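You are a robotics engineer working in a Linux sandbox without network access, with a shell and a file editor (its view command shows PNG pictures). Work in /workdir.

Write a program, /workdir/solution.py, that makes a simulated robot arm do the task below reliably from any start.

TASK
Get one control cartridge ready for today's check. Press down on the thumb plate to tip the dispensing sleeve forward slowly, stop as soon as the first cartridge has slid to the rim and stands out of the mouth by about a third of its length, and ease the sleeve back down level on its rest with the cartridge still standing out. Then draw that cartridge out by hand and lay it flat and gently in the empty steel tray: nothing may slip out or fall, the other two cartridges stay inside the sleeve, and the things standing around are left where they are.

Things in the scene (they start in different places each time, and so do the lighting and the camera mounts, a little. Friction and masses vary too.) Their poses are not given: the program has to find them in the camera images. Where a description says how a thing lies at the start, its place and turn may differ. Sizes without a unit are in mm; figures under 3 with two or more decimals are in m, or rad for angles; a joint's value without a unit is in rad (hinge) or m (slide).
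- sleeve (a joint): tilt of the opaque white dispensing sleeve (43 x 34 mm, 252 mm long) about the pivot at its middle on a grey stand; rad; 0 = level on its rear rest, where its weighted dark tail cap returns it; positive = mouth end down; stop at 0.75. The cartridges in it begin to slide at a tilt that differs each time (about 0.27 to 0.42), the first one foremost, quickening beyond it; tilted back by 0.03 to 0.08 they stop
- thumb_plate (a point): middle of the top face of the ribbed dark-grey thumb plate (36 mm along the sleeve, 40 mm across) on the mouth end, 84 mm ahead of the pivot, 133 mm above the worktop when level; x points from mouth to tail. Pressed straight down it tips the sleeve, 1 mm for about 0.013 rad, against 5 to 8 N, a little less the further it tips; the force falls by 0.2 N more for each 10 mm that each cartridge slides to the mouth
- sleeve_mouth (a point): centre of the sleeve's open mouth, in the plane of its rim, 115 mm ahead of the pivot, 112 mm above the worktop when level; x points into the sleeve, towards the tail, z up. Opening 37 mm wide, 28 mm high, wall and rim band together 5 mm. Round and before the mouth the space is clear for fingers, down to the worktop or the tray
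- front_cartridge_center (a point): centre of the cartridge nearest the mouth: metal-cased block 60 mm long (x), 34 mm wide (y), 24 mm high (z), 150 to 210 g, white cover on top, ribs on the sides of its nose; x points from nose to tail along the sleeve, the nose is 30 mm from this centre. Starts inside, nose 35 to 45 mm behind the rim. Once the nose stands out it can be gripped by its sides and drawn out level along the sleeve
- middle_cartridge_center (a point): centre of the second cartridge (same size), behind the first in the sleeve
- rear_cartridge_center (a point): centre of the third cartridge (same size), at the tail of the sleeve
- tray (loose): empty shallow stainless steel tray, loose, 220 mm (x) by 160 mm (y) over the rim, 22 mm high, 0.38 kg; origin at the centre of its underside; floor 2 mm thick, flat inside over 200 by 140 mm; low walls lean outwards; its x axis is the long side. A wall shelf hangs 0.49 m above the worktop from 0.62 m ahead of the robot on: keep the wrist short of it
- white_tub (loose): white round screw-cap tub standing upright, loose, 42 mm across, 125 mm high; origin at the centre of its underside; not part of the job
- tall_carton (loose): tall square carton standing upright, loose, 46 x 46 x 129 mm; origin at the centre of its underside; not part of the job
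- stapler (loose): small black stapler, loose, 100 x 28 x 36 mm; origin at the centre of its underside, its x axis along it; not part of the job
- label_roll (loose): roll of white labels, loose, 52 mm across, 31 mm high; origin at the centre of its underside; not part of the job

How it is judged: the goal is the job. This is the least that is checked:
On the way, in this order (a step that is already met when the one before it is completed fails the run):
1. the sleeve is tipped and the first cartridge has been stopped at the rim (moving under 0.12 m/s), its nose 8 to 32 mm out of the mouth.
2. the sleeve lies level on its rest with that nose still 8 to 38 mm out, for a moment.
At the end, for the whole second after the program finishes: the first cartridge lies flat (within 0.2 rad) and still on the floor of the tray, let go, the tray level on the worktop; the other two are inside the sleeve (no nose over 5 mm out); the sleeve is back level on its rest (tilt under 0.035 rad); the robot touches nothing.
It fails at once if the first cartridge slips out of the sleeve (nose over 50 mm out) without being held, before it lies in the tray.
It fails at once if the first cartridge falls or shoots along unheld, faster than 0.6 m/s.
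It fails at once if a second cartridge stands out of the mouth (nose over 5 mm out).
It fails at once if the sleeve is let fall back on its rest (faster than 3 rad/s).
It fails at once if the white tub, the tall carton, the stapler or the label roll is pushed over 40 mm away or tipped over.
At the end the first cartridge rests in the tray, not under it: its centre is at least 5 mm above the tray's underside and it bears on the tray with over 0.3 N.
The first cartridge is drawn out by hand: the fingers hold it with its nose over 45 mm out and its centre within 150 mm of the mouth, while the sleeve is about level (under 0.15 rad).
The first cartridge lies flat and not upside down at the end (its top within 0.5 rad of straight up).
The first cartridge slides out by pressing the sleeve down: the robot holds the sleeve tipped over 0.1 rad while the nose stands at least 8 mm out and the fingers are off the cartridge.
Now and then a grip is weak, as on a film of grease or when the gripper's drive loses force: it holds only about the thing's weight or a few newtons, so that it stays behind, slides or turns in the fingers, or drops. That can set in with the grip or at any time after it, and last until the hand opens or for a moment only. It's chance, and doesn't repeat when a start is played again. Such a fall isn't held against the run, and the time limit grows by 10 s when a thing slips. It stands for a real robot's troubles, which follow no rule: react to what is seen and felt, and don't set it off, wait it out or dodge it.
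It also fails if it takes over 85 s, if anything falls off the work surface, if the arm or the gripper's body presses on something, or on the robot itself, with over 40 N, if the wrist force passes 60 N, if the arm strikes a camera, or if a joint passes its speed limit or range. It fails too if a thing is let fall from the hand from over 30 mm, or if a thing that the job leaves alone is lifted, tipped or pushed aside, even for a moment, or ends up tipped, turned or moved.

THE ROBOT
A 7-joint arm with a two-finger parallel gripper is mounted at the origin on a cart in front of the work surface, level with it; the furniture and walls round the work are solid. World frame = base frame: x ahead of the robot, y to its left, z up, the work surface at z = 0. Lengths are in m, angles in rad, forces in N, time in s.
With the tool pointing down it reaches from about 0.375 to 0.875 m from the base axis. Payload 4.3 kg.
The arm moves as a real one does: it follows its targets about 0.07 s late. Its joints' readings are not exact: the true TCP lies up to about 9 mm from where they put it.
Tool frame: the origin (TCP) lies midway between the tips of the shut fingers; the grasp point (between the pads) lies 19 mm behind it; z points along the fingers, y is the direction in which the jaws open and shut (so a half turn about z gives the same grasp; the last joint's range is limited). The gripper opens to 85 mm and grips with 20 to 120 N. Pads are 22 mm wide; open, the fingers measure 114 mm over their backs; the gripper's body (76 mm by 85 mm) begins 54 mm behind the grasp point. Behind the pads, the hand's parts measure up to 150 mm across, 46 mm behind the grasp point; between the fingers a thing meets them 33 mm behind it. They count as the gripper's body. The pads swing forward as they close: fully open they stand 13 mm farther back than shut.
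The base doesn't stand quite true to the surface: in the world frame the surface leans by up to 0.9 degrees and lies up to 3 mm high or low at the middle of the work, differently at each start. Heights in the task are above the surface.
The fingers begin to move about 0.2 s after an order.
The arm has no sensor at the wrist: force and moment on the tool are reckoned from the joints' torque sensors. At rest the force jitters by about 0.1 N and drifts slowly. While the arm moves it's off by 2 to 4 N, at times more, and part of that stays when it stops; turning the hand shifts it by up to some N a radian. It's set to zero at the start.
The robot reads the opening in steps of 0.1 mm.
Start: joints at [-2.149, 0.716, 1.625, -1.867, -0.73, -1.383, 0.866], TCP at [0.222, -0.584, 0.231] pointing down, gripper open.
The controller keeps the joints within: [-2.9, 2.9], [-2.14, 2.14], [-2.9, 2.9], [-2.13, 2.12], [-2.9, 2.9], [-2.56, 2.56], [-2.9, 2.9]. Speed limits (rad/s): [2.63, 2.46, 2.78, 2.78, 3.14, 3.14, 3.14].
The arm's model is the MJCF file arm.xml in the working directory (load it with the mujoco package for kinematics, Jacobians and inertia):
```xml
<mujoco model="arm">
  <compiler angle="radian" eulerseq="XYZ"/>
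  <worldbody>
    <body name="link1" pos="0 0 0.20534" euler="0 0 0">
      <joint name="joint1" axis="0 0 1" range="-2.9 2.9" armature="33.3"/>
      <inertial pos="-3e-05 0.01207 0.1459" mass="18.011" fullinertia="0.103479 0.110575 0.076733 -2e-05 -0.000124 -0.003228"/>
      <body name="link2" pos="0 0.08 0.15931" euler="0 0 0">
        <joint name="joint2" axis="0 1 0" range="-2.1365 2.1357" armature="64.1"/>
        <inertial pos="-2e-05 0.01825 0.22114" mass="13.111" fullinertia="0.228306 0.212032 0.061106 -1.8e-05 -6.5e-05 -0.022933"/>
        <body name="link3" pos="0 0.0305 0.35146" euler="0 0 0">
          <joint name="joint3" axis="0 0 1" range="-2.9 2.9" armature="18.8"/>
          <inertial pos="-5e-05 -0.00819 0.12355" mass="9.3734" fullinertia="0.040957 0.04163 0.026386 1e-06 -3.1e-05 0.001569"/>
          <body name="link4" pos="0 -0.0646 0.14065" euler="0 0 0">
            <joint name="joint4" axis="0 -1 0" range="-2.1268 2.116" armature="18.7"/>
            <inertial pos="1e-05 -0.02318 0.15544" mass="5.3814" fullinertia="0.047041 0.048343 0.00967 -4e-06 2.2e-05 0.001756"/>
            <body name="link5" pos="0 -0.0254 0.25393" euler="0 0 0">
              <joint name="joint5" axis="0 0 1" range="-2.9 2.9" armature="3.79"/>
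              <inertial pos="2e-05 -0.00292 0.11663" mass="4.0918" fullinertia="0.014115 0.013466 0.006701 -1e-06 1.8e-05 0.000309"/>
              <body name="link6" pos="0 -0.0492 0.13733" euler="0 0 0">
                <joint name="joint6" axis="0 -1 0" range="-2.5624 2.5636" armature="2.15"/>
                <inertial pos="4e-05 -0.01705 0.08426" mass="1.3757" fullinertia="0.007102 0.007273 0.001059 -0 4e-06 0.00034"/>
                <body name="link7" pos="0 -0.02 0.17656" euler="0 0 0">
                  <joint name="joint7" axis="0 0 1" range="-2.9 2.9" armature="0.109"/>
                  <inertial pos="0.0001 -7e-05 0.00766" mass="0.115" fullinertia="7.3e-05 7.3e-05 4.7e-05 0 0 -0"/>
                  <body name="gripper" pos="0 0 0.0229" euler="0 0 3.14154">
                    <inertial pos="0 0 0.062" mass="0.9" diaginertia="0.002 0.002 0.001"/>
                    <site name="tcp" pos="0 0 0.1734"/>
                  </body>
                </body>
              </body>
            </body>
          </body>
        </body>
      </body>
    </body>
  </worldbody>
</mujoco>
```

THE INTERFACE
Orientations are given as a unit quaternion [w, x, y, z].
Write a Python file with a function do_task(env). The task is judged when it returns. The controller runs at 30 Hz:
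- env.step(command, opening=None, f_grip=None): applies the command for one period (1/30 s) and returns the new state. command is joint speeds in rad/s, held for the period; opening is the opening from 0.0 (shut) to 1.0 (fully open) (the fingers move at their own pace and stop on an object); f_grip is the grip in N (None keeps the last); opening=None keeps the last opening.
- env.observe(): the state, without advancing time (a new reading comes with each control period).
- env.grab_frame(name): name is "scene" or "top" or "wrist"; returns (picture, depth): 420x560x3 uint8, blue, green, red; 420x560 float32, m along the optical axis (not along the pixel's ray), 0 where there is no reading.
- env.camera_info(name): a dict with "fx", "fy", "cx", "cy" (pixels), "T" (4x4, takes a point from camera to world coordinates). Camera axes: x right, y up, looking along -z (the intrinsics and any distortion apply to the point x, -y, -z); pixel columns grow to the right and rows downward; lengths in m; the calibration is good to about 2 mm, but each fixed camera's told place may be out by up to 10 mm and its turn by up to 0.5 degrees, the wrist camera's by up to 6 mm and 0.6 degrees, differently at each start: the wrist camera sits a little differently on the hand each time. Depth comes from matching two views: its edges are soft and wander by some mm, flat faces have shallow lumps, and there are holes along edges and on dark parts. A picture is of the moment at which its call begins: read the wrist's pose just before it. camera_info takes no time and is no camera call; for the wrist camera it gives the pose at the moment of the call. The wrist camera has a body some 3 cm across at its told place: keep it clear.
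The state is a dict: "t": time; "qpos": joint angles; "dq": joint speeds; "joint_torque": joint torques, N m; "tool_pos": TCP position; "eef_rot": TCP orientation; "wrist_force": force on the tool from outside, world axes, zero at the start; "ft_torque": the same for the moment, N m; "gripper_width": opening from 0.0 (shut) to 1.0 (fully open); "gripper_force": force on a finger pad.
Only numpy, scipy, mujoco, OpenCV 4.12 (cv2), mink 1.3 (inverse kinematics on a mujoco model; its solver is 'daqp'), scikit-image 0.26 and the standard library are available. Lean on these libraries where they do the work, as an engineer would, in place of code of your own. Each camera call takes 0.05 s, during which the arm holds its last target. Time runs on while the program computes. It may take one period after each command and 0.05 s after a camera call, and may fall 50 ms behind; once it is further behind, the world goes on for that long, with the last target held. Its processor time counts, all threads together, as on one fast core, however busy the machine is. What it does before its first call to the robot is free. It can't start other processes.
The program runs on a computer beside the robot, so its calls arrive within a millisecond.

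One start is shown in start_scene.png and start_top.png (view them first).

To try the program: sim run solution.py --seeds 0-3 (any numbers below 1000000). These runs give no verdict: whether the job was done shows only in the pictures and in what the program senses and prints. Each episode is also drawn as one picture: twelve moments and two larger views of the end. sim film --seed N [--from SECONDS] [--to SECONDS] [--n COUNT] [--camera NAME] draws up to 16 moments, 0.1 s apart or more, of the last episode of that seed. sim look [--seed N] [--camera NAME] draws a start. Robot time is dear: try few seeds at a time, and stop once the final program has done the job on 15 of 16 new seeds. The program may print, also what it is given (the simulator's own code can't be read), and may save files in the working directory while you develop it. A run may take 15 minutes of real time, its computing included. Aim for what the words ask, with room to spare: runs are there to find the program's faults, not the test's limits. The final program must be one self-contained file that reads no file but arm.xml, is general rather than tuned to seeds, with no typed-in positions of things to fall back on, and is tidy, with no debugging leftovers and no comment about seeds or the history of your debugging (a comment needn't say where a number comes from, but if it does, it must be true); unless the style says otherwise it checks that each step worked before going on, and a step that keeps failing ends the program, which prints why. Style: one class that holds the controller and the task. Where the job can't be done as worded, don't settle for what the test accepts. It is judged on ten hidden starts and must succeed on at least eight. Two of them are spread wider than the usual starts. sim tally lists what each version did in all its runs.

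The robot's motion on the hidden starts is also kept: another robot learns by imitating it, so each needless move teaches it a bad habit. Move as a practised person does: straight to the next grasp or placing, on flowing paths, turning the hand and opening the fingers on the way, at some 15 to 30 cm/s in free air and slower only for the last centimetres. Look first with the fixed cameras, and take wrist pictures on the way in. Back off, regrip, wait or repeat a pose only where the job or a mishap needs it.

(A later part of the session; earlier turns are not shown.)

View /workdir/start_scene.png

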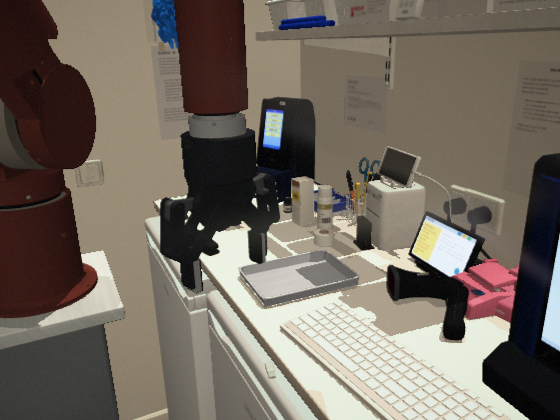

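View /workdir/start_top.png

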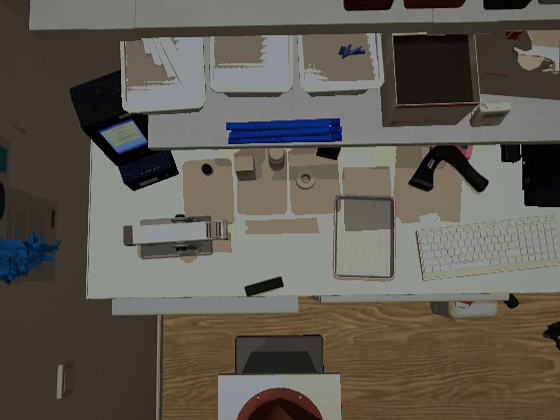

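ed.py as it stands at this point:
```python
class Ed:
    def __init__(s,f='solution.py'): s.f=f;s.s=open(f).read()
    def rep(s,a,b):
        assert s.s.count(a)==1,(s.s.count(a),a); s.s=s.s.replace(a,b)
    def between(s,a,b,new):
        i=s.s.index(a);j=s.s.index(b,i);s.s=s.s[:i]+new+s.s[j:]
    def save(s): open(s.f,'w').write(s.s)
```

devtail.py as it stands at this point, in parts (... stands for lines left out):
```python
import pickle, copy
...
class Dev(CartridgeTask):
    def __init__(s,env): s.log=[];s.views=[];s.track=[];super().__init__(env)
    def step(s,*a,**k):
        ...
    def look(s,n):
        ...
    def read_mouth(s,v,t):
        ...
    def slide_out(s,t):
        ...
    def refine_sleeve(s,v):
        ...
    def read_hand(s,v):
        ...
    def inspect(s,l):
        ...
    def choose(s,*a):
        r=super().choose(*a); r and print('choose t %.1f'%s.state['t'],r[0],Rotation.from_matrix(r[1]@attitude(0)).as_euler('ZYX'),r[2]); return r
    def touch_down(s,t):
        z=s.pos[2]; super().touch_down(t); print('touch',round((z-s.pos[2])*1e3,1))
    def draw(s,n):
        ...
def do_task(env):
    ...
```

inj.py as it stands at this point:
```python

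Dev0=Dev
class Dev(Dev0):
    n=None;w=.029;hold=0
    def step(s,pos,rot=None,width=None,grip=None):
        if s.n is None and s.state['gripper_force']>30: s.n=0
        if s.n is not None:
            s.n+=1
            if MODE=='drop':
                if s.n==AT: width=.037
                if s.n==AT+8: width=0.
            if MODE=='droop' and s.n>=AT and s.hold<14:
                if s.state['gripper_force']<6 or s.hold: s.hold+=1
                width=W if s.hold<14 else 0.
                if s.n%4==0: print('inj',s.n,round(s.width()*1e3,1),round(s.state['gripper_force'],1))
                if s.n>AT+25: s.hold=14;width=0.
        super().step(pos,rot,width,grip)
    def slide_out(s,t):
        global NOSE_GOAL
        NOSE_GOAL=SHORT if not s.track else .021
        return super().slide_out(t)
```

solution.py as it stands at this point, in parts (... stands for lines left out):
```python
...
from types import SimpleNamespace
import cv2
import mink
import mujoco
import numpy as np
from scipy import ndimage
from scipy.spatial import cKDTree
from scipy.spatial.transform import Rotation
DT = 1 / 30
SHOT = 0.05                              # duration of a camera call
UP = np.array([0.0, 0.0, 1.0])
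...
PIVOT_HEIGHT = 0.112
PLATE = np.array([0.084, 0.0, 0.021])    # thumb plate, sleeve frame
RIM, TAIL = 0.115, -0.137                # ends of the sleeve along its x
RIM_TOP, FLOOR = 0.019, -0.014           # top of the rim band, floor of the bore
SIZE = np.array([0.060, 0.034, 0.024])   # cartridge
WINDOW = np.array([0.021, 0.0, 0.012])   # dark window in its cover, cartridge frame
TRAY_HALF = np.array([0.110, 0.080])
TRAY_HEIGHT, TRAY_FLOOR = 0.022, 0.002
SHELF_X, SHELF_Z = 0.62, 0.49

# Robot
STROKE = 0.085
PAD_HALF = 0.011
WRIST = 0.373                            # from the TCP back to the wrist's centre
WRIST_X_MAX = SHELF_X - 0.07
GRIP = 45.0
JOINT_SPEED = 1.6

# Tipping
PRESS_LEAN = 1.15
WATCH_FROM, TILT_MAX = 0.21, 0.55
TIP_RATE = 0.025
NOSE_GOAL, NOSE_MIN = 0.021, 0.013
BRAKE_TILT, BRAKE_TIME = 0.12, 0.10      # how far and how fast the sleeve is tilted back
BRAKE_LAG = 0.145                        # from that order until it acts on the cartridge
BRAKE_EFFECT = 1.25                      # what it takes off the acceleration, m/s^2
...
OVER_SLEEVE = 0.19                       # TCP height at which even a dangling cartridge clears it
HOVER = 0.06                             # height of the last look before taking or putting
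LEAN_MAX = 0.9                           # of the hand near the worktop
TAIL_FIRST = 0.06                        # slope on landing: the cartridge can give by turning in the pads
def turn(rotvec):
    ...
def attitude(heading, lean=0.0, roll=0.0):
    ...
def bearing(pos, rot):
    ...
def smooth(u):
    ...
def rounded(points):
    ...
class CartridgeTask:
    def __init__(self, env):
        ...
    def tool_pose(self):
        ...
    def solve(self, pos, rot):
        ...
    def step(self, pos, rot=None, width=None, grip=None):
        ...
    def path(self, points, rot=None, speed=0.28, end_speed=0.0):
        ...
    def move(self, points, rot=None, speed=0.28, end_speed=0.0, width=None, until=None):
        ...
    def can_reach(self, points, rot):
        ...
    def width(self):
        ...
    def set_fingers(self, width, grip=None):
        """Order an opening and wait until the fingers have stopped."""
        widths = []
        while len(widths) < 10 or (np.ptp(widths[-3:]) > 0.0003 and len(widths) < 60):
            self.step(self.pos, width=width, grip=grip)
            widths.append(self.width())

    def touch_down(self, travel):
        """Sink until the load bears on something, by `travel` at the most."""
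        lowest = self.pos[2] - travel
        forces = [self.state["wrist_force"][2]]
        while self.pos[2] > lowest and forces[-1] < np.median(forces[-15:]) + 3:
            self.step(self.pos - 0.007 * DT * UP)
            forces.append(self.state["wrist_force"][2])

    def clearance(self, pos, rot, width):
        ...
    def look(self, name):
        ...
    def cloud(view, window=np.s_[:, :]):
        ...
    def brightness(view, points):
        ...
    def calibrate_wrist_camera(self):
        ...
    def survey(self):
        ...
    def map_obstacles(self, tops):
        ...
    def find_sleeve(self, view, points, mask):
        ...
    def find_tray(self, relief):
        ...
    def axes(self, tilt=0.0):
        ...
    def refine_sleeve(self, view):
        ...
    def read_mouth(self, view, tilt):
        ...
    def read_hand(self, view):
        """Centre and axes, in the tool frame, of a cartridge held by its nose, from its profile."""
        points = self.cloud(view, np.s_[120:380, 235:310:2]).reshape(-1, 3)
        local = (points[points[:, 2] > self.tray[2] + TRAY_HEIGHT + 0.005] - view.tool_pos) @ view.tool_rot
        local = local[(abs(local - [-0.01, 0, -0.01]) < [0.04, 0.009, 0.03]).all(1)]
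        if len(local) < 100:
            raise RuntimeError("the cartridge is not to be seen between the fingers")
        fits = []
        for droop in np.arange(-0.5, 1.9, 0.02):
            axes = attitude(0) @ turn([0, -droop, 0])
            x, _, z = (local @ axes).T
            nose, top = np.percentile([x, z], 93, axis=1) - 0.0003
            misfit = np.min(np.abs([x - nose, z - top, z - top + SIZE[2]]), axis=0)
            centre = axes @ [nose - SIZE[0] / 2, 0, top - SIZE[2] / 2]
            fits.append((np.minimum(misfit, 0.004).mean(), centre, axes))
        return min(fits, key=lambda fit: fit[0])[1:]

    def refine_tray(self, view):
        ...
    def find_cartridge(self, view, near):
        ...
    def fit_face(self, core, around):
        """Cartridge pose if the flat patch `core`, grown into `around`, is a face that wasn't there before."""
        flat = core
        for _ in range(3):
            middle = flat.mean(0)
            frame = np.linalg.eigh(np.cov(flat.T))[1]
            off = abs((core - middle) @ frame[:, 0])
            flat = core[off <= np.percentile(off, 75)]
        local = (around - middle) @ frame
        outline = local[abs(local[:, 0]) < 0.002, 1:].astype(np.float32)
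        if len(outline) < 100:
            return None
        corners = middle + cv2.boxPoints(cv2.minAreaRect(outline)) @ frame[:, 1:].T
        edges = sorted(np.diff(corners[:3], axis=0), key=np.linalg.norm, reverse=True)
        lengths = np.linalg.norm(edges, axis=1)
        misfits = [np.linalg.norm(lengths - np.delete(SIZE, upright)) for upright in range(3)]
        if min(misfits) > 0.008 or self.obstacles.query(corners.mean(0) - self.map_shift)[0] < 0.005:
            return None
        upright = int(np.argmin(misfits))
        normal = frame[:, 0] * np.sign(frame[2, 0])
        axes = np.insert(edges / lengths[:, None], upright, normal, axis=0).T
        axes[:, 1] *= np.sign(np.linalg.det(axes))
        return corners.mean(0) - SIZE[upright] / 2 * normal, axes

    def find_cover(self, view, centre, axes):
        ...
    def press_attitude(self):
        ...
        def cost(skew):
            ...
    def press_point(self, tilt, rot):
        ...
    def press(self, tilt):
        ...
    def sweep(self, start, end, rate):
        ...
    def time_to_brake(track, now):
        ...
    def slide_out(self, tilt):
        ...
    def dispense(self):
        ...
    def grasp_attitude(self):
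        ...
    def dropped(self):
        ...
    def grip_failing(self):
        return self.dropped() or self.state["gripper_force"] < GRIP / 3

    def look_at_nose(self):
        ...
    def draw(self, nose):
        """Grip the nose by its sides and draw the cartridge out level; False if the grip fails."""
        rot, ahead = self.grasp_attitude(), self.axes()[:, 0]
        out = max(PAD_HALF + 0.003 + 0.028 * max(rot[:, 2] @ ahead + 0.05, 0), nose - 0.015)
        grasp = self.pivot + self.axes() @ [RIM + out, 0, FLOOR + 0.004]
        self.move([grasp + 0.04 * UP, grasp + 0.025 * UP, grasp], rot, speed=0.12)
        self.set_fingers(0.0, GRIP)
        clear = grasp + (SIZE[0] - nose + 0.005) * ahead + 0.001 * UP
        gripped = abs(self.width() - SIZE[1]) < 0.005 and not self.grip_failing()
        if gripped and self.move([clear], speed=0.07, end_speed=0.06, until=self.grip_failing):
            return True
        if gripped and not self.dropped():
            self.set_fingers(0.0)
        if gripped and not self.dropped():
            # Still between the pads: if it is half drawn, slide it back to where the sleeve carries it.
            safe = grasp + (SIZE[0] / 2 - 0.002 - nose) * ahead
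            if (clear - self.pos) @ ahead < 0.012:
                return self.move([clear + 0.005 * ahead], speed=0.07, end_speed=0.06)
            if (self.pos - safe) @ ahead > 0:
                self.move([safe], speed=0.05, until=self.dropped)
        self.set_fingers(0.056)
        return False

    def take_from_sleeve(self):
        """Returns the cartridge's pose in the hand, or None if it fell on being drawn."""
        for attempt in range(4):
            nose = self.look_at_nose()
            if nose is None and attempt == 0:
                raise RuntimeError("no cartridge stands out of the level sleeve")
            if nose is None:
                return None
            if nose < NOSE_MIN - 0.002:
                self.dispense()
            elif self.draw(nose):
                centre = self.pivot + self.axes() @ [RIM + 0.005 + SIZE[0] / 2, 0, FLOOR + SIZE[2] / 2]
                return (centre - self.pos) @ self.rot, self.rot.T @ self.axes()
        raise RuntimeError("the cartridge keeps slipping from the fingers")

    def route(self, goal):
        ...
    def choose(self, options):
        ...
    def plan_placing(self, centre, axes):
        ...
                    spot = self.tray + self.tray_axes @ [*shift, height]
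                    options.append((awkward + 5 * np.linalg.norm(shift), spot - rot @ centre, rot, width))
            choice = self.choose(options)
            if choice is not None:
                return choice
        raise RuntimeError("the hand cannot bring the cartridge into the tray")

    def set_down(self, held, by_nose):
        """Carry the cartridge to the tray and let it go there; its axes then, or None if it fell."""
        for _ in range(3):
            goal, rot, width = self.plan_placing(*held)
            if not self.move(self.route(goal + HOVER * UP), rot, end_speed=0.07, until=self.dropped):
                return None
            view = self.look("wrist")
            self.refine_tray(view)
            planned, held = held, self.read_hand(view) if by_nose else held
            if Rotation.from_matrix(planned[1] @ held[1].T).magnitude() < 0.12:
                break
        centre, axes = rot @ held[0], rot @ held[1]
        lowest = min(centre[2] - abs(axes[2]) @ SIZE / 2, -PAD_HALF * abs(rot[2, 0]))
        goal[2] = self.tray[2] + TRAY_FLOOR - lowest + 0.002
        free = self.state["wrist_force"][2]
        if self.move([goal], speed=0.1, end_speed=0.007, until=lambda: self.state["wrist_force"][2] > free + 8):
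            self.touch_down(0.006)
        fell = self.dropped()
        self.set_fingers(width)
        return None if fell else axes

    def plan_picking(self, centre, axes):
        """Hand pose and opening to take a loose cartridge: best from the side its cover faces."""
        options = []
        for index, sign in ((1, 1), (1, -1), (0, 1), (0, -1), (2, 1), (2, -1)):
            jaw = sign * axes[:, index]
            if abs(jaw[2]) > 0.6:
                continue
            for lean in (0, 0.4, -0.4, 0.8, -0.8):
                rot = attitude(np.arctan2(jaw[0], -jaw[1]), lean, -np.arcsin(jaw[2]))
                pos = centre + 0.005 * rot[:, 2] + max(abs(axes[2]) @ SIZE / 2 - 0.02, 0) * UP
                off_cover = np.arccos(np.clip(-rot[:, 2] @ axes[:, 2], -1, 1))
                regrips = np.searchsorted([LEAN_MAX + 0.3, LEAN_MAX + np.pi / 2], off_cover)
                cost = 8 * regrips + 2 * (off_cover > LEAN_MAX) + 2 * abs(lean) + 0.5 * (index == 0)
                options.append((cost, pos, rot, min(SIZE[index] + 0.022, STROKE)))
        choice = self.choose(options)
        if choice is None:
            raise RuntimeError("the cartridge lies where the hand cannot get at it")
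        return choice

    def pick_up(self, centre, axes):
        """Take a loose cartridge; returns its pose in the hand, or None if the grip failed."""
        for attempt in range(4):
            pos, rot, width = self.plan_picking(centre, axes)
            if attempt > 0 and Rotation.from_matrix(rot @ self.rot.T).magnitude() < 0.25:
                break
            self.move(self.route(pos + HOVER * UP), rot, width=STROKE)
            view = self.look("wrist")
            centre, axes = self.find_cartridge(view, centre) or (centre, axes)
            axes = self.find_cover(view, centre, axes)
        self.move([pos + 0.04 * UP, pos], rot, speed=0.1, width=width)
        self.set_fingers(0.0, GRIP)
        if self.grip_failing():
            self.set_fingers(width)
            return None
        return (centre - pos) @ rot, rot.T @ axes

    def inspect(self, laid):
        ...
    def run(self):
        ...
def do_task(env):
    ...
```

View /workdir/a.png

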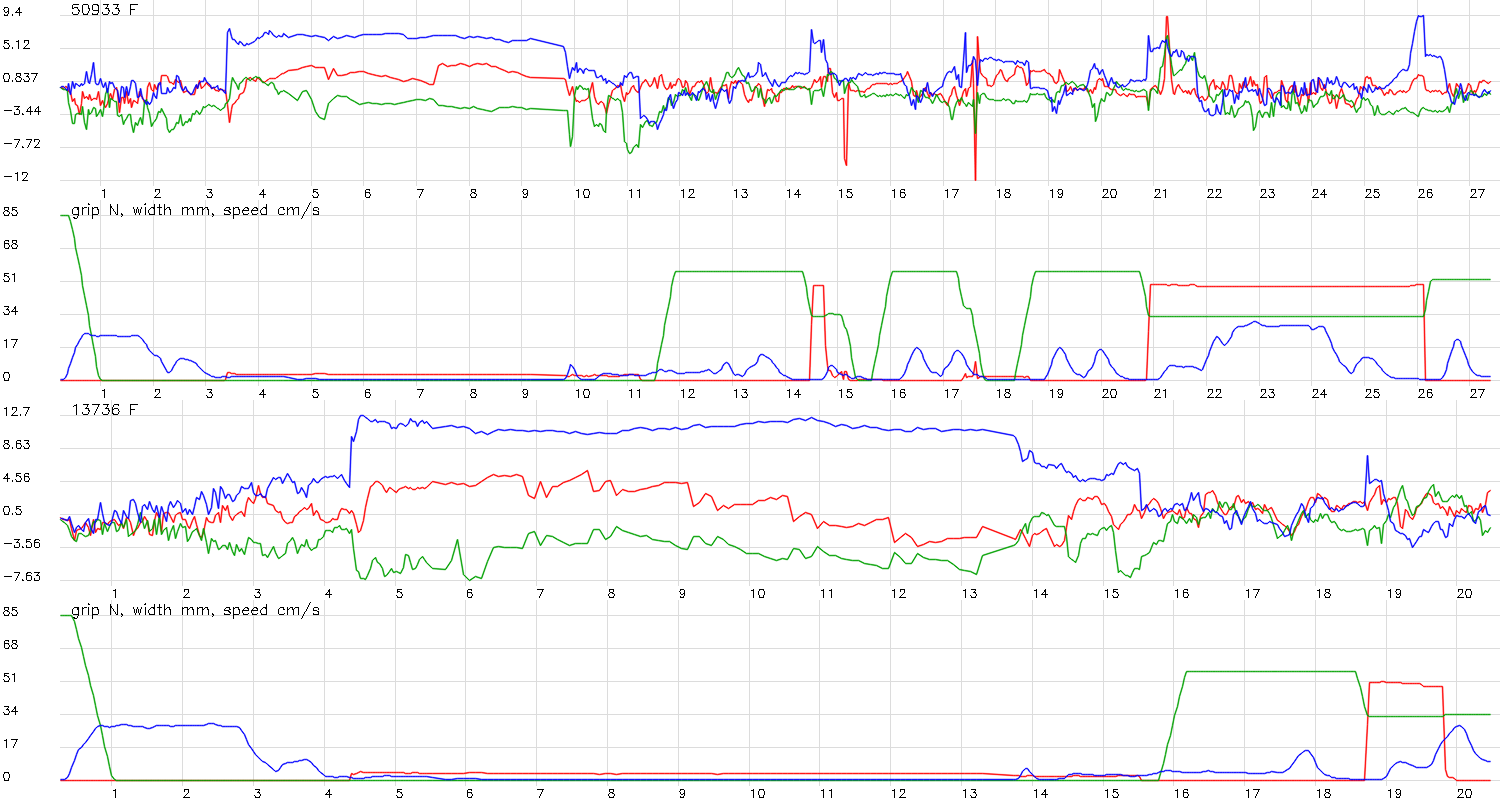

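```bash
cd /workdir; python - <<'E'
from ed import Ed
e=Ed()
e.rep('''            raise RuntimeError("the cartridge is not to be seen between the fingers")''','            return None')
e.rep("held by its nose, from its profile.","held by its nose; None if it isn't seen.")
e.between("    def set_down(","    def plan_picking",'''    def lower(self, goal, held):
        """Bring the held cartridge down on the tray's floor; False if the grip gives on the way."""
        centre, axes = self.rot @ held[0], self.rot @ held[1]
        lowest = min(centre[2] - abs(axes[2]) @ SIZE / 2, -PAD_HALF * abs(self.rot[2, 0]))
        free, weak = self.state["wrist_force"][2], self.grip_failing()

        def bumped():
            return self.state["wrist_force"][2] > free + 8

        def slipped():
            return self.dropped() or (self.grip_failing() and not weak)

        if not self.move([np.r_[goal[:2], self.tray[2] + TRAY_FLOOR - lowest + 0.002]],
                         speed=0.1, end_speed=0.007, until=lambda: bumped() or slipped()):
            return bumped()
        self.touch_down(0.006)
        return True

    def set_down(self, held, by_nose):
        """Carry the cartridge to the tray and let it go there; its axes then, or None if it fell."""
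        for attempt in range(4):
            goal, rot, width = self.plan_placing(*held)
            if not self.move(self.route(goal + HOVER * UP), rot, end_speed=0.07, until=self.dropped):
                return None
            view = self.look("wrist")
            self.refine_tray(view)
            seen = self.read_hand(view) if by_nose else held
            if seen is None:
                self.set_fingers(0.0)
                continue
            turned = Rotation.from_matrix(seen[1] @ held[1].T).magnitude()
            held = seen
            if (turned < 0.15 or attempt > 1) and self.lower(goal, held):
                fell = self.dropped()
                self.set_fingers(width)
                return None if fell else rot @ held[1]
        raise RuntimeError("the cartridge cannot be set down")

''')
e.rep("""        for attempt in range(4):
            goal, rot, width = self.plan_placing""","""        for attempt in range(4):
            if self.dropped():
                return None
            goal, rot, width = self.plan_placing""")
e.save()
E
inj(){ (cat solution.py devtail.py inj.py; echo "$2") > devi.py; sim run devi.py --seeds $1 | grep -v refine; }
inj 7 "MODE='droop';AT=32;W=.03371;SHORT=.021"; inj 11 "MODE='drop';AT=75;SHORT=.021";  inj 0 "MODE='droop';AT=26;W=.0338;SHORT=.021"
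```

```text
seed 7: ran (24.81 s, 0.11 s of it while the program computed)
  peaks (forces smoothed over 0.04 s; joint_speed as a share of its limit): {'wrist_N': 8.38, 'joint_speed': 0.55}
  printed:
    slide: t 12.6 tilterr 0.016 max tilt 0.396 last noses [-34.5 -32.3 -29.7 -26.9 -23.6 -19.9 -15.9 -11.3  20.9]
    level: t 15.7 tilt 0.004 nose 0.021677345055298766
    choose t 17.8 [0.4885 0.2703 0.0082] [-1.5923  0.06    0.    ] 0.052000000000000005
    inj 32 32.6 49.1
    inj 36 32.6 49.1
    inj 40 33.7 8.8
    inj 44 33.7 8.6
    inj 48 33.7 8.6
    inj 52 33.7 8.6
    inj 56 33.7 8.6
    hand t 20.8 [-23.8648   0.      -5.313 ] [-1.5933 -0.039  -0.0005]
    touch 2.3
    inspect t 23.5 laid [-0.0048  0.7557 14.3109] up [0.0165 0.0028 0.9999]
    tag 63138 mount [ 0.     -0.8333 -0.3333] ik [0.0002 0.0001 0.0004 0.0008 0.0004 0.0002] shelf 0.084 vmax 0.30
seed 7 drawn, picture: /workdir/pics/film_34_7.png
1 run
seed 11: ran (30.32 s, 0.1 s of it while the program computed)
  peaks (forces smoothed over 0.04 s; joint_speed as a share of its limit): {'wrist_N': 30.07, 'joint_speed': 0.62}
  printed:
    slide: t 10.3 tilterr 0.009 max tilt 0.338 last noses [-28.2 -25.9 -23.4 -20.5 -17.3 -13.7  -9.8  -5.5  19.6]
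    level: t 13.1 tilt 0.001 nose 0.01974701580139783
    choose t 15.3 [0.4512 0.1776 0.0077] [-1.5317  0.06    0.    ] 0.05199999999999999
    inspect t 19.0 FELL [  10.8607 -152.3888   15.3566] up [ 0.0102 -0.9998  0.0176]
    choose t 19.0 [0.4354 0.052  0.0082] [-2.0807  0.4    -0.0111] 0.08199999999999999
    choose t 20.4 [0.4344 0.0502 0.0105] [-2.0929 -0.8    -0.0041] 0.08199999999999999
    choose t 22.5 [0.4375 0.0485 0.0131] [-2.0662 -0.8    -0.0054] 0.08199999999999999
    choose t 24.0 [0.4506 0.2055 0.0087] [-1.6758  0.7218  0.    ] 0.0780000013010742
    inspect t 29.0 laid [-0.8904 -1.3078 13.9164] up [0.0052 0.0263 0.9996]
    tag 50933 mount [-4.8333  2.3333  3.    ] ik [0.0002 0.0003 0.0003 0.0058 0.0133 0.0073] shelf 0.049 vmax 0.30
seed 11 drawn, picture: /workdir/pics/film_35_11.png
1 run
seed 0: stopped at 20.51 s: the program stopped with an error, or used up its computing time (20.51 s, 0.11 s of it while the program computed)
  peaks (forces smoothed over 0.04 s; joint_speed as a share of its limit): {'wrist_N': 9.61, 'joint_speed': 0.41}
  printed:
    Traceback (most recent call last):
      File "/workdir/devi.py", line 844, in do_task
        try: s.run()
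             ~~~~~^^
      File "/workdir/devi.py", line 798, in run
        centre, axes = self.inspect(held and self.set_down(held, by_nose=attempt == 0))
                                             ~~~~~~~~~~~~~^^^^^^^^^^^^^^^^^^^^^^^^^^^^
      File "/workdir/devi.py", line 722, in set_down
        seen = self.read_hand(view) if by_nose else held
               ~~~~~~~~~~~~~~^^^^^^
      File "/workdir/devi.py", line 831, in read_hand
        r=super().read_hand(v); print('hand t %.1f'%v.time,r[0]*1e3,Rotation.from_matrix(v.tool_rot@r[1]).as_euler('ZYX')); return r
                                                           ~^^^
    TypeError: 'NoneType' object is not subscriptable
    slide: t 14.2 tilterr 0.001 max tilt 0.396 last noses [-37.3 -34.9 -32.1 -29.  -25.6 -21.8 -17.5 -13.   23.4]
    level: t 17.4 tilt 0.004 nose 0.023956080839746027
    choose t 19.5 [ 0.4847 -0.146   0.0143] [-1.6705  0.06    0.    ] 0.052000000000000005
    inj 28 32.7 49.6
    inj 32 32.7 49.5
    inj 36 33.7 1.1
    inj 40 33.7 0.0
    inj 44 33.7 0.0
    tag 13736 mount [-3.3333  2.6667 -0.5   ] ik [0.0001 0.0001 0.0002 0.0007 0.0003 0.0003] shelf 0.034 vmax 0.29
seed 0 drawn, picture: /workdir/pics/film_36_0.png
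1 run
```

```bash
cd /workdir; python - <<'E'
from ed import Ed
e=Ed()
e.rep("GRIP = 45.0\n","GRIP, LIGHT_GRIP, WEAK_GRIP = 45.0, 22.0, 12.0\n")
e.rep("< GRIP / 3","< WEAK_GRIP")
e.rep("""        self.set_fingers(0.0, GRIP)
        if self.grip_failing():""","""        self.set_fingers(0.0, LIGHT_GRIP)
        if self.grip_failing():""")
e.rep("def touch_down(self, travel):","def touch_down(self, travel, speed):");e.rep("0.007 * DT * UP","speed * DT * UP")
e.rep("def lower(self, goal, held):","def lower(self, goal, held, by_nose):");e.rep("self.lower(goal, held)","self.lower(goal, held, by_nose)")
e.rep("        free, weak =","        # Held by its middle it has not been seen in the hand, and it gives less on landing.\n        gap, creep = (0.002, 0.007) if by_nose else (0.006, 0.004)\n        free, weak =")
e.rep("lowest + 0.002]","lowest + gap]");e.rep("end_speed=0.007, until","end_speed=creep, until");e.rep("self.touch_down(0.006)","self.touch_down(gap + 0.004, creep)")
e.save()
e=Ed('devtail.py');e.rep("r=super().read_hand(v); print","r=super().read_hand(v); r and print");e.rep("touch_down(s,t)","touch_down(s,*t)");e.rep("touch_down(t)","touch_down(*t)");e.save()
e=Ed('inj.py');e.rep("        super().step(","""            if MODE=='ramp' and s.n>=AT and s.hold<3:
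                if s.state['gripper_force']<W or s.hold: s.hold+=1
                width=.0336+(s.n-AT)*.00001 if s.hold<3 else 0.
                if s.n%4==0: print('inj',s.n,round(s.width()*1e3,1),round(s.state['gripper_force'],1))
        super().step(""");e.save()
E
inj(){ (cat solution.py devtail.py inj.py; echo "$2") > devi.py; sim run devi.py --seeds $1 | grep -v refine; }
inj 5 "MODE='ramp';AT=32;W=3;SHORT=.021";  inj 0 "MODE='droop';AT=26;W=.0338;SHORT=.021"
```

```text
seed 5: ran (18.29 s, 0.12 s of it while the program computed)
  peaks (forces smoothed over 0.04 s; joint_speed as a share of its limit): {'wrist_N': 8.37, 'joint_speed': 0.49}
  printed:
    slide: t 9.3 tilterr 0.000 max tilt 0.311 last noses [-36.5 -33.8 -30.9 -27.7 -24.  -20.1 -15.8 -11.1  22.9]
    level: t 12.1 tilt 0.003 nose 0.023978029777580248
    choose t 14.2 [0.4941 0.2187 0.0054] [-1.5541  0.06    0.    ] 0.052000000000000005
    inj 32 32.7 49.4
    inj 36 32.7 49.4
    inj 40 33.6 9.3
    inj 44 33.7 7.7
    inj 48 33.7 5.2
    inj 52 33.7 3.6
    inj 56 33.7 1.4
    inspect t 16.9 FELL [  22.7935 -367.7809   -2.35  ] up [ 0.0138 -0.9995 -0.0291]
    Stopped: the cartridge lies where the hand cannot get at it
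    tag 49204 mount [4.5    2.3333 3.6667] ik [0.0003 0.0002 0.0004 0.0079 0.0009 0.0008] shelf 0.027 vmax 0.32
seed 5 drawn, picture: /workdir/pics/film_37_5.png
1 run
seed 0: ran (23.42 s, 0.1 s of it while the program computed)
  peaks (forces smoothed over 0.04 s; joint_speed as a share of its limit): {'wrist_N': 9.6, 'joint_speed': 0.41}
  printed:
    slide: t 14.2 tilterr 0.011 max tilt 0.399 last noses [-38.3 -35.9 -33.2 -30.1 -26.5 -22.5 -18.1 -13.3  24. ]
    level: t 17.4 tilt 0.003 nose 0.024762635057310203
    choose t 19.5 [ 0.4845 -0.145   0.0142] [-1.6665  0.06    0.    ] 0.05200000000000002
    inj 28 32.7 49.8
    inj 32 32.7 49.8
    inj 36 33.9 1.1
    inj 40 33.7 0.0
    inj 44 33.7 0.0
    inj 48 33.7 0.0
    inspect t 22.1 FELL [-24.2479 -26.8221  12.6838] up [-0.017  -0.0135  0.9998]
    tag 13736 mount [-3.3333  2.6667 -0.5   ] ik [0.0001 0.0001 0.0002 0.0007 0.0003 0.0003] shelf 0.034 vmax 0.29
seed 0 drawn, picture: /workdir/pics/film_38_0.png
1 run
```

View /workdir/pics/film_37_5.png

```bash
cd /workdir; cat solution.py | sed -n '1,235p'; sed -n '/drawing and placing/,$p' solution.py
```

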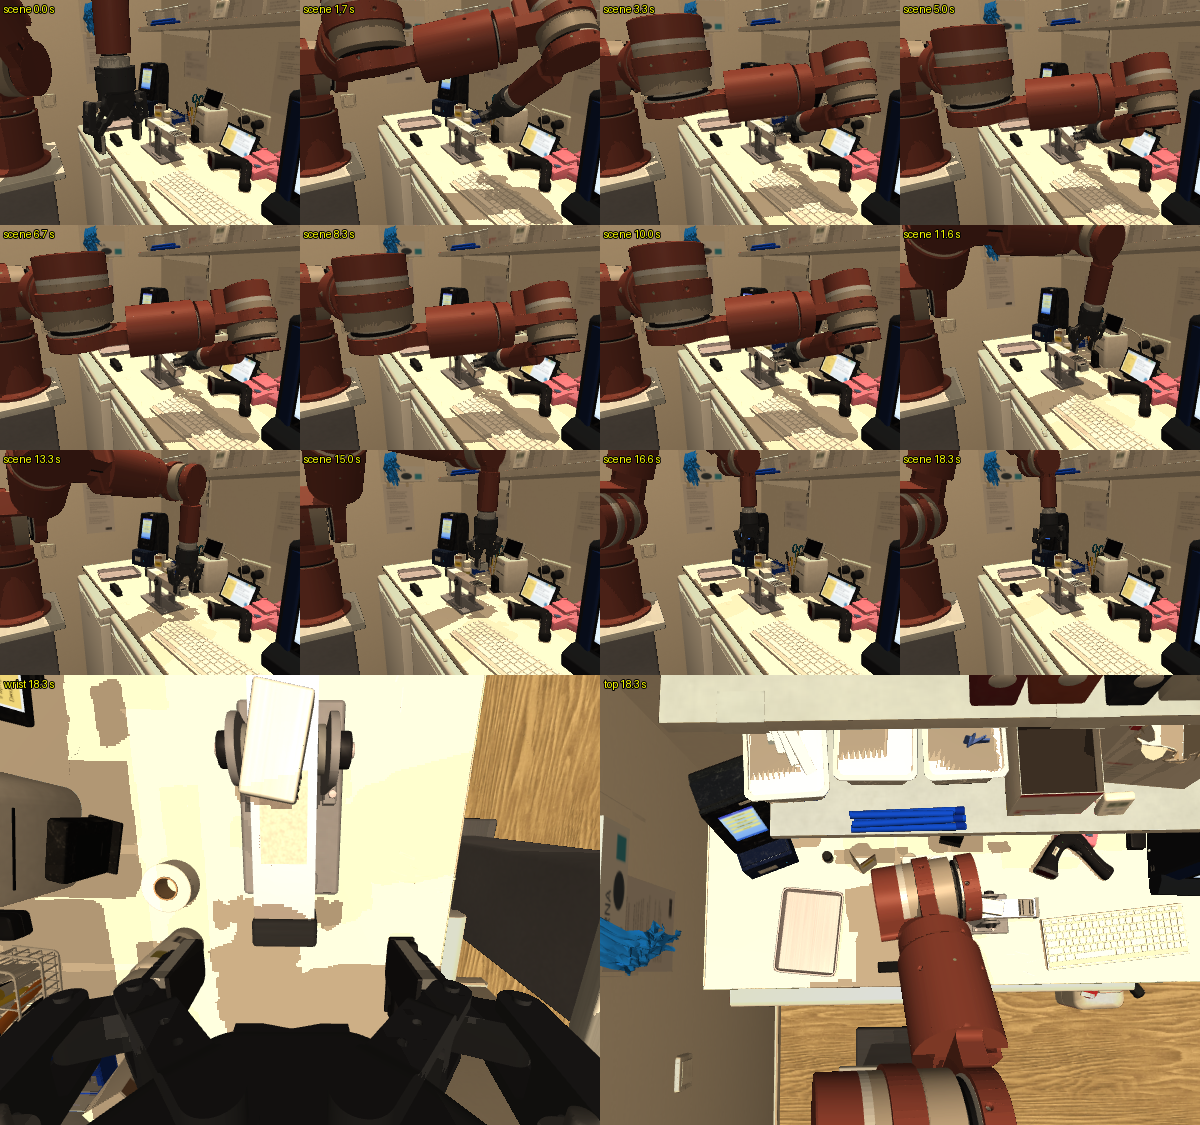

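```text
"""Dispense one cartridge from the tipping sleeve and lay it in the steel tray.

The hand presses the thumb plate leaning far over the mouth, so that the wrist
camera looks into the sleeve and the slide can be braked before the nose shows.

Sleeve frame: origin at the pivot, x towards the mouth, z up.
Cartridge frame: origin at its centre, x towards the nose, z through the cover.
"""
from types import SimpleNamespace

import cv2
import mink
import mujoco
import numpy as np
from scipy import ndimage
from scipy.spatial import cKDTree
from scipy.spatial.transform import Rotation

DT = 1 / 30
SHOT = 0.05                              # duration of a camera call
UP = np.array([0.0, 0.0, 1.0])

# Scene
PIVOT_HEIGHT = 0.112
PLATE = np.array([0.084, 0.0, 0.021])    # thumb plate, sleeve frame
RIM, TAIL = 0.115, -0.137                # ends of the sleeve along its x
RIM_TOP, FLOOR = 0.019, -0.014           # top of the rim band, floor of the bore
SIZE = np.array([0.060, 0.034, 0.024])   # cartridge
WINDOW = np.array([0.021, 0.0, 0.012])   # dark window in its cover, cartridge frame
TRAY_HALF = np.array([0.110, 0.080])
TRAY_HEIGHT, TRAY_FLOOR = 0.022, 0.002
SHELF_X, SHELF_Z = 0.62, 0.49

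# Robot
STROKE = 0.085
PAD_HALF = 0.011
WRIST = 0.373                            # from the TCP back to the wrist's centre
WRIST_X_MAX = SHELF_X - 0.07
GRIP, LIGHT_GRIP, WEAK_GRIP = 45.0, 22.0, 12.0
JOINT_SPEED = 1.6

# Tipping
PRESS_LEAN = 1.15
WATCH_FROM, TILT_MAX = 0.21, 0.55
TIP_RATE = 0.025
NOSE_GOAL, NOSE_MIN = 0.021, 0.013
BRAKE_TILT, BRAKE_TIME = 0.12, 0.10      # how far and how fast the sleeve is tilted back
BRAKE_LAG = 0.145                        # from that order until it acts on the cartridge
BRAKE_EFFECT = 1.25                      # what it takes off the acceleration, m/s^2

# Carrying
OVER_SLEEVE = 0.19                       # TCP height at which even a dangling cartridge clears it
HOVER = 0.06                             # height of the last look before taking or putting
LEAN_MAX = 0.9                           # of the hand near the worktop
TAIL_FIRST = 0.06                        # slope on landing: the cartridge can give by turning in the pads


def turn(rotvec):
    return Rotation.from_rotvec(rotvec).as_matrix()


def attitude(heading, lean=0.0, roll=0.0):
    """Hand pointing down with its camera towards `heading`, the wrist leaning that way."""
    return turn(heading * UP) @ turn([roll, 0, 0]) @ turn([0, lean, 0]) @ np.diag([1.0, -1.0, -1.0])


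def bearing(pos, rot):
    """Split a hand attitude into its slant (a level rotation vector) and its heading.

    The heading is counted round from the arm's own direction, as the last joint's range is."""
    across = np.cross(-UP, rot[:, 2])
    slant = across / np.sinc(np.arccos(min(-rot[2, 2], 1)) / np.pi)
    outward = np.arctan2(pos[1], pos[0])
    x, y, _ = turn(-outward * UP) @ turn(-slant) @ rot[:, 0]
    return slant, outward + np.arctan2(y, x)


def smooth(u):
    u = np.clip(u, 0, 1)
    return u * u * (3 - 2 * u)


def rounded(points):
    """Dense samples of the line through `points`, its corners cut by parabolas."""
    points = np.array(points)
    points = points[np.r_[True, np.linalg.norm(np.diff(points[:-1], axis=0), axis=1) > 0.001, True]]
    legs = np.diff(points, axis=0)
    shares = np.full(len(legs), 0.5)
    shares[[0, -1]] = 0.9
    cuts = legs * np.minimum(shares, 0.08 / (np.linalg.norm(legs, axis=1) + 1e-9))[:, None]
    u = np.linspace(0, 1, 200)[:, None]
    corners = [corner - (1 - u) ** 2 * a + u ** 2 * b for corner, a, b in zip(points[1:], cuts, cuts[1:])]
    curve = np.vstack([points[0], *corners, points[-1]])
    along = np.r_[0, np.cumsum(np.linalg.norm(np.diff(curve, axis=0), axis=1) + 1e-9)]
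    even = np.linspace(0, along[-1], 20 + int(along[-1] / 0.001))
    return even, np.transpose([np.interp(even, along, axis) for axis in curve.T])


class CartridgeTask:
    def __init__(self, env):
        self.env = env
        spec = mujoco.MjSpec.from_file("arm.xml")
        box, capsule = mujoco.mjtGeom.mjGEOM_BOX, mujoco.mjtGeom.mjGEOM_CAPSULE
        # The shelf gets a rounded underside, which steers a rising wrist round its edge in good time.
        middle = np.array([SHELF_X + 0.25, 0, SHELF_Z])
        spec.worldbody.add_geom(name="shelf", type=box, size=[0.25, 1.5, 0.1], pos=middle + 0.1 * UP)
        spec.worldbody.add_geom(name="underside", type=capsule, size=[0.25, 1.5, 0], pos=middle, quat=[1, 1, 0, 0])
        spec.worldbody.add_body(mocap=True).add_geom(name="wall", type=box, size=[1, 0.1, 1], pos=[0, 0.1, 0])
        spec.body("link6").add_geom(name="wrist", type=capsule, size=[0.05, 0, 0], fromto=[0, -0.02, 0, 0, 0.115, 0])
        model = spec.compile()
        self.arm = mink.Configuration(model)
        self.tool_task = mink.FrameTask("tcp", "site", position_cost=1.0, orientation_cost=0.1)
        self.elbow_task = mink.PostureTask(model, cost=[0, 0, 0.05, 0, 0, 0, 0], gain=0.15)
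        self.limits = [
            mink.ConfigurationLimit(model, gain=0.2, min_distance_from_limits=0.03),
            mink.VelocityLimit(model, {f"joint{i}": JOINT_SPEED for i in range(1, 8)}),
            mink.CollisionAvoidanceLimit(model, [(["wrist"], ["shelf", "underside", "wall"])],
                                         gain=0.15 * DT, minimum_distance_from_collisions=0.018,
                                         collision_detection_distance=0.2)]

        self.state = env.observe()
        self.home = self.state["qpos"].copy()
        self.arm.update(self.home)
        self.pos, self.rot = self.tool_pose()        # commanded pose of the TCP
        self.vel = np.zeros(3)
        self.mount_error = np.zeros(3)               # of the wrist camera, tool frame
        self.pivot = self.heading = None             # the sleeve
        self.tray = self.tray_axes = None
        self.obstacles = None                        # points of everything on the worktop
        self.map_shift = np.zeros(3)                 # their correction by the wrist camera

    # ---------------------------------------------------------------- motion

    def tool_pose(self):
        rot = Rotation.from_quat(self.state["eef_rot"], scalar_first=True).as_matrix()
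        return self.state["tool_pos"].copy(), rot

    def solve(self, pos, rot):
        """Advance the arm's model one period towards a TCP pose; returns the joint speeds."""
        # The elbow swings out as far as reach allows, which keeps the wrist housing along the shelf.
        x, y, _ = pos - WRIST * rot[:, 2]
        posture = self.home.copy()
        wanted = max(self.arm.q[2], 0.2 - 1.9 * np.arctan2(y, x))
        reachable = 10.5 * (np.hypot(x, y) - 0.47) + 0.45 * max(rot[1, 2], 0)
        posture[2] = np.clip(min(wanted, reachable), -0.3, self.home[2])
        self.elbow_task.set_target(posture)
        self.tool_task.set_target(mink.SE3.from_rotation_and_translation(mink.SO3.from_matrix(rot), pos))
        speeds = mink.solve_ik(self.arm, [self.tool_task, self.elbow_task], DT, "daqp",
                               damping=1e-5, limits=self.limits)
        self.arm.integrate_inplace(speeds, DT)
        return speeds

    def step(self, pos, rot=None, width=None, grip=None):
        self.vel = (pos - self.pos) / DT
        self.pos, self.rot = pos, self.rot if rot is None else rot
        speeds = self.solve(self.pos, self.rot)
        self.state = self.env.step(speeds, None if width is None else width / STROKE, grip)

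    def path(self, points, rot=None, speed=0.28, end_speed=0.0):
        """Poses, one a period, on a rounded line through `points`, from the present velocity on."""
        accel, lean_rate, turn_rate = 0.6, 0.6, 0.8
        start_speed = np.linalg.norm(self.vel)
        along, curve = rounded([self.pos, self.pos + 0.15 * self.vel, *points])
        left = along[-1] - along
        slant, heading = bearing(self.pos, self.rot)
        end_slant, end_heading = bearing(curve[-1], self.rot if rot is None else rot)
        least_time = max(np.linalg.norm(end_slant - slant) / lean_rate, abs(end_heading - heading) / turn_rate)
        bend = np.linalg.norm(np.diff(curve, 2, axis=0), axis=1) / along[1] ** 2
        squares = np.r_[start_speed ** 2, 1.5 * accel / (bend + 1e-6), end_speed ** 2]
        squares = np.minimum.accumulate(squares - 2 * accel * along) + 2 * accel * along
        squares = np.minimum.accumulate((squares - 2 * accel * left)[::-1])[::-1] + 2 * accel * left
        # The last slowing down tapers off, because the arm overshoots a hard stop.
        ramps = np.sqrt(np.clip(squares, 0, end_speed ** 2 + 0.24 * left + 12 * left ** 2))
        while True:
            pace = np.minimum(speed, ramps)
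            times = np.r_[0, np.cumsum(2 * np.diff(along) / (pace[1:] + pace[:-1]))]
            if times[-1] >= least_time:
                break
            speed *= 0.95
        shares = np.linspace(0, 1, int(times[-1] / DT) + 2)[1:]
        places = np.transpose([np.interp(shares * times[-1], times, axis) for axis in curve.T])
        done = smooth(shares)[:, None]
        return zip(places, turn(slant + done * (end_slant - slant))
                   @ turn(done * (end_heading - heading) * UP) @ attitude(heading))

    def move(self, points, rot=None, speed=0.28, end_speed=0.0, width=None, until=None):
        """Follow a path; if `until` comes true on the way, come to rest and return False."""
        for pose in self.path(points, rot, speed, end_speed):
            self.step(*pose, width)
            if until is not None and until():
                while np.linalg.norm(self.vel) > 0.01:
                    self.step(self.pos + 0.75 * DT * self.vel)
                return False
        return True

    def can_reach(self, points, rot):
        """Rehearse a move on the arm's model."""
        start = self.arm.q
        for pose in self.path(points, rot):
            self.solve(*pose)
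            offset, skew = np.linalg.norm(self.tool_task.compute_error(self.arm).reshape(2, 3), axis=1)
            fine = offset < 0.004 and skew < 0.15 and self.clearance(*pose, 0) > -0.004
            if not fine:
                break
        self.arm.update(start)
        return fine and skew < 0.03

    def width(self):
        return self.state["gripper_width"] * STROKE

    def set_fingers(self, width, grip=None):
        """Order an opening and wait until the fingers have stopped."""
        widths = []
        while len(widths) < 10 or (np.ptp(widths[-3:]) > 0.0003 and len(widths) < 60):
            self.step(self.pos, width=width, grip=grip)
            widths.append(self.width())

    def touch_down(self, travel, speed):
        """Sink until the load bears on something, by `travel` at the most."""
        lowest = self.pos[2] - travel
        forces = [self.state["wrist_force"][2]]
        while self.pos[2] > lowest and forces[-1] < np.median(forces[-15:]) + 3:
            self.step(self.pos - speed * DT * UP)
            forces.append(self.state["wrist_force"][2])

    def clearance(self, pos, rot, width):
        """Least distance from the hand, taken as a set of balls, to the things on the worktop."""
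        balls = [[0.071, 0.005, -0.144, 0.025]] + [[0, 0, -back, 0.045] for back in (0.1, 0.15, 0.2, 0.25)]
        for side in (-1, 1):
            balls += [[0, side * 0.052, -0.085, 0.016]]
            if width > 0:
                balls += [[0, side * (width / 2 + 0.002), -0.014, 0.011],
                          [0, side * (width / 2 + 0.014), -0.052, 0.018]]
        balls = np.array(balls)
        return np.min(self.obstacles.query(pos - self.map_shift + balls[:, :3] @ rot.T)[0] - balls[:, 3])
    # --------------------------------------------------- drawing and placing

    def grasp_attitude(self):
        """Leaning a little off the rim, or as it must to keep the wrist short of the shelf while drawing."""
        ahead, left, _ = self.axes().T
        furthest = max((self.pivot + (RIM + out) * ahead)[0] for out in (0.015, 0.06))
        leans = np.linspace(0.12, -0.08, 11)
        slants = np.maximum((furthest - WRIST_X_MAX) / WRIST + leans * ahead[0], 0)
        best = np.argmin(slants - 0.12 * leans)
        return attitude(self.heading, leans[best], slants[best] * left[0])

    def dropped(self):
        return self.width() < SIZE[2] - 0.006

    def grip_failing(self):
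        return self.dropped() or self.state["gripper_force"] < WEAK_GRIP

    def look_at_nose(self):
        """Come upright over the mouth; how far the nose stands out, or None if none is near the rim."""
        hover = self.pivot + self.axes() @ [RIM + 0.02, 0, 0.045]
        self.move([np.r_[self.pos[:2], hover[2] + 0.004], hover], self.grasp_attitude(),
                  speed=0.15, end_speed=0.03, width=0.056)
        view = self.look("wrist")
        self.refine_sleeve(view)
        nose = self.read_mouth(view, 0.0)[1]
        return nose if nose is not None and nose > -0.015 else None

    def draw(self, nose):
        """Grip the nose by its sides and draw the cartridge out level; False if the grip fails."""
        rot, ahead = self.grasp_attitude(), self.axes()[:, 0]
        out = max(PAD_HALF + 0.003 + 0.028 * max(rot[:, 2] @ ahead + 0.05, 0), nose - 0.015)
        grasp = self.pivot + self.axes() @ [RIM + out, 0, FLOOR + 0.004]
        self.move([grasp + 0.04 * UP, grasp + 0.025 * UP, grasp], rot, speed=0.12)
        self.set_fingers(0.0, GRIP)
        clear = grasp + (SIZE[0] - nose + 0.005) * ahead + 0.001 * UP
        gripped = abs(self.width() - SIZE[1]) < 0.005 and not self.grip_failing()
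        if gripped and self.move([clear], speed=0.07, end_speed=0.06, until=self.grip_failing):
            return True
        if gripped and not self.dropped():
            self.set_fingers(0.0)
        if gripped and not self.dropped():
            # Still between the pads: if it is half drawn, slide it back to where the sleeve carries it.
            safe = grasp + (SIZE[0] / 2 - 0.002 - nose) * ahead
            if (clear - self.pos) @ ahead < 0.012:
                return self.move([clear + 0.005 * ahead], speed=0.07, end_speed=0.06)
            if (self.pos - safe) @ ahead > 0:
                self.move([safe], speed=0.05, until=self.dropped)
        self.set_fingers(0.056)
        return False

    def take_from_sleeve(self):
        """Returns the cartridge's pose in the hand, or None if it fell on being drawn."""
        for attempt in range(4):
            nose = self.look_at_nose()
            if nose is None and attempt == 0:
                raise RuntimeError("no cartridge stands out of the level sleeve")
            if nose is None:
                return None
            if nose < NOSE_MIN - 0.002:
                self.dispense()
            elif self.draw(nose):
                centre = self.pivot + self.axes() @ [RIM + 0.005 + SIZE[0] / 2, 0, FLOOR + SIZE[2] / 2]
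                return (centre - self.pos) @ self.rot, self.rot.T @ self.axes()
        raise RuntimeError("the cartridge keeps slipping from the fingers")

    def route(self, goal):
        """Control points of a path that comes down on `goal`, arching over whatever is in the way."""
        start = np.r_[(self.pos + 0.2 * self.vel)[:2], max(self.pos[2], goal[2])]
        above = goal + 0.03 * UP
        line = np.linspace(np.r_[start[:2], PIVOT_HEIGHT], np.r_[goal[:2], PIVOT_HEIGHT], 40)
        gaps = self.obstacles.query(line - self.map_shift)[0]
        if gaps.min() > min(0.06, gaps[0] - 0.005, gaps[-1] - 0.005):
            return [above, goal] if self.pos[2] > above[2] else [start, goal]
        beyond = line[gaps <= 0.06][-1]
        return [np.r_[start[:2], OVER_SLEEVE], np.r_[beyond[:2], OVER_SLEEVE], above, goal]

    def choose(self, options):
        """The cheapest of (cost, pos, rot, width) hand poses that has room and can be reached, if any."""
        ranked = []
        for cost, pos, rot, width in options:
            room = min(self.clearance(pos + rise * UP, rot, width) for rise in (0, HOVER))
            if room > -0.004:
                swing = Rotation.from_matrix(rot @ self.rot.T).magnitude()
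                ranked.append((cost + swing + 150 * max(0.012 - room, 0), pos, rot, width))
        for _, pos, rot, width in sorted(ranked, key=lambda option: option[0])[:40]:
            if self.can_reach([*self.route(pos + HOVER * UP), pos], rot):
                return pos, rot, width
        return None

    def plan_placing(self, centre, axes):
        """Hand pose and opening that set the held cartridge down in the tray.

        Cover up if the hand can lean that far; else on another face, the cover turned towards
        the open end of the bench, from where the next grip can reach under it."""
        width = min(abs(axes[1]) @ SIZE + 0.018, STROKE)
        heading = bearing(self.pos, self.rot)[1]
        faces = [axes[:, 2], *(sign * axes[:, i] for i in (0, 1) for sign in (1, -1)), -axes[:, 2]]
        for top in faces:
            final = top is faces[0]
            lean = np.arctan2(-top[0], -top[2])
            if abs(top[1]) > 0.5 or abs(lean) > LEAN_MAX + (0.3 if final else 0):
                continue
            lean = np.clip(lean - (TAIL_FIRST if final else 0), -LEAN_MAX, LEAN_MAX)
            options = []
            for swing in np.arange(-8, 8) * np.pi / 8:
                rot = attitude(heading + swing, lean)
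                height = TRAY_FLOOR + abs(rot[2] @ axes) @ SIZE / 2
                awkward = 0 if final else -8 * (rot @ axes[:, 2]) @ self.axes()[:, 0]
                for shift in ([0, 0], [0.04, 0], [-0.04, 0], [0, 0.015], [0, -0.015]):
                    spot = self.tray + self.tray_axes @ [*shift, height]
                    options.append((awkward + 5 * np.linalg.norm(shift), spot - rot @ centre, rot, width))
            choice = self.choose(options)
            if choice is not None:
                return choice
        raise RuntimeError("the hand cannot bring the cartridge into the tray")

    def lower(self, goal, held, by_nose):
        """Bring the held cartridge down on the tray's floor; False if the grip gives on the way."""
        centre, axes = self.rot @ held[0], self.rot @ held[1]
        lowest = min(centre[2] - abs(axes[2]) @ SIZE / 2, -PAD_HALF * abs(self.rot[2, 0]))
        # Held by its middle it has not been seen in the hand, and it gives less on landing.
        gap, creep = (0.002, 0.007) if by_nose else (0.006, 0.004)
        free, weak = self.state["wrist_force"][2], self.grip_failing()

        def bumped():
            return self.state["wrist_force"][2] > free + 8

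        def slipped():
            return self.dropped() or (self.grip_failing() and not weak)

        if not self.move([np.r_[goal[:2], self.tray[2] + TRAY_FLOOR - lowest + gap]],
                         speed=0.1, end_speed=creep, until=lambda: bumped() or slipped()):
            return bumped()
        self.touch_down(gap + 0.004, creep)
        return True

    def set_down(self, held, by_nose):
        """Carry the cartridge to the tray and let it go there; its axes then, or None if it fell."""
        for attempt in range(4):
            if self.dropped():
                return None
            goal, rot, width = self.plan_placing(*held)
            if not self.move(self.route(goal + HOVER * UP), rot, end_speed=0.07, until=self.dropped):
                return None
            view = self.look("wrist")
            self.refine_tray(view)
            seen = self.read_hand(view) if by_nose else held
            if seen is None:
                self.set_fingers(0.0)
                continue
            turned = Rotation.from_matrix(seen[1] @ held[1].T).magnitude()
            held = seen
            if (turned < 0.15 or attempt > 1) and self.lower(goal, held, by_nose):
                fell = self.dropped()
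                self.set_fingers(width)
                return None if fell else rot @ held[1]
        raise RuntimeError("the cartridge cannot be set down")

    def plan_picking(self, centre, axes):
        """Hand pose and opening to take a loose cartridge: best from the side its cover faces."""
        options = []
        for index, sign in ((1, 1), (1, -1), (0, 1), (0, -1), (2, 1), (2, -1)):
            jaw = sign * axes[:, index]
            if abs(jaw[2]) > 0.6:
                continue
            for lean in (0, 0.4, -0.4, 0.8, -0.8):
                rot = attitude(np.arctan2(jaw[0], -jaw[1]), lean, -np.arcsin(jaw[2]))
                pos = centre + 0.005 * rot[:, 2] + max(abs(axes[2]) @ SIZE / 2 - 0.02, 0) * UP
                off_cover = np.arccos(np.clip(-rot[:, 2] @ axes[:, 2], -1, 1))
                regrips = np.searchsorted([LEAN_MAX + 0.3, LEAN_MAX + np.pi / 2], off_cover)
                cost = 8 * regrips + 2 * (off_cover > LEAN_MAX) + 2 * abs(lean) + 0.5 * (index == 0)
                options.append((cost, pos, rot, min(SIZE[index] + 0.022, STROKE)))
        choice = self.choose(options)
        if choice is None:
            raise RuntimeError("the cartridge lies where the hand cannot get at it")
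        return choice

    def pick_up(self, centre, axes):
        """Take a loose cartridge; returns its pose in the hand, or None if the grip failed."""
        for attempt in range(4):
            pos, rot, width = self.plan_picking(centre, axes)
            if attempt > 0 and Rotation.from_matrix(rot @ self.rot.T).magnitude() < 0.25:
                break
            self.move(self.route(pos + HOVER * UP), rot, width=STROKE)
            view = self.look("wrist")
            centre, axes = self.find_cartridge(view, centre) or (centre, axes)
            axes = self.find_cover(view, centre, axes)
        self.move([pos + 0.04 * UP, pos], rot, speed=0.1, width=width)
        self.set_fingers(0.0, LIGHT_GRIP)
        if self.grip_failing():
            self.set_fingers(width)
            return None
        return (centre - pos) @ rot, rot.T @ axes

    def inspect(self, laid):
        """Lift the hand clear and find the cartridge; `laid` is how it was let go, None after a fall."""
        near = self.pos.copy()
        heading = bearing(self.pos, self.rot)[1]
        if laid is not None:
            self.move([near + 0.08 * UP], speed=0.2)
            view = self.look("wrist")
            pose = self.find_cartridge(view, near)
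            if pose is not None:
                agreement = pose[1][:, 2] @ laid[:, 2]
                return pose if agreement > 0.9 else (pose[0], self.find_cover(view, *pose))
        for shift in (0, 0.12, -0.12):
            lookout = np.r_[min(near[0], WRIST_X_MAX - 0.02), near[1] - shift, OVER_SLEEVE]
            self.move([np.r_[self.pos[:2], OVER_SLEEVE], lookout], attitude(heading), width=STROKE)
            if self.width() < 0.9 * STROKE:
                self.set_fingers(STROKE)
            view = self.look("wrist")
            pose = self.find_cartridge(view, near)
            if pose is not None:
                return pose[0], self.find_cover(view, *pose)
        raise RuntimeError("the cartridge is not to be found")

    def run(self):
        self.survey()
        self.calibrate_wrist_camera()
        self.dispense()
        held = self.take_from_sleeve()
        for attempt in range(5):
            centre, axes = self.inspect(held and self.set_down(held, by_nose=attempt == 0))
            inside = abs((centre - self.tray) @ self.tray_axes)[:2] < TRAY_HALF - 0.015
            if inside.all() and axes[2, 2] > np.cos(0.15):
                return
            held = self.pick_up(centre, axes)
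        raise RuntimeError("the cartridge does not come to lie flat in the tray")


def do_task(env):
    try:
        CartridgeTask(env).run()
    except RuntimeError as reason:
        print(f"Stopped: {reason}")
```

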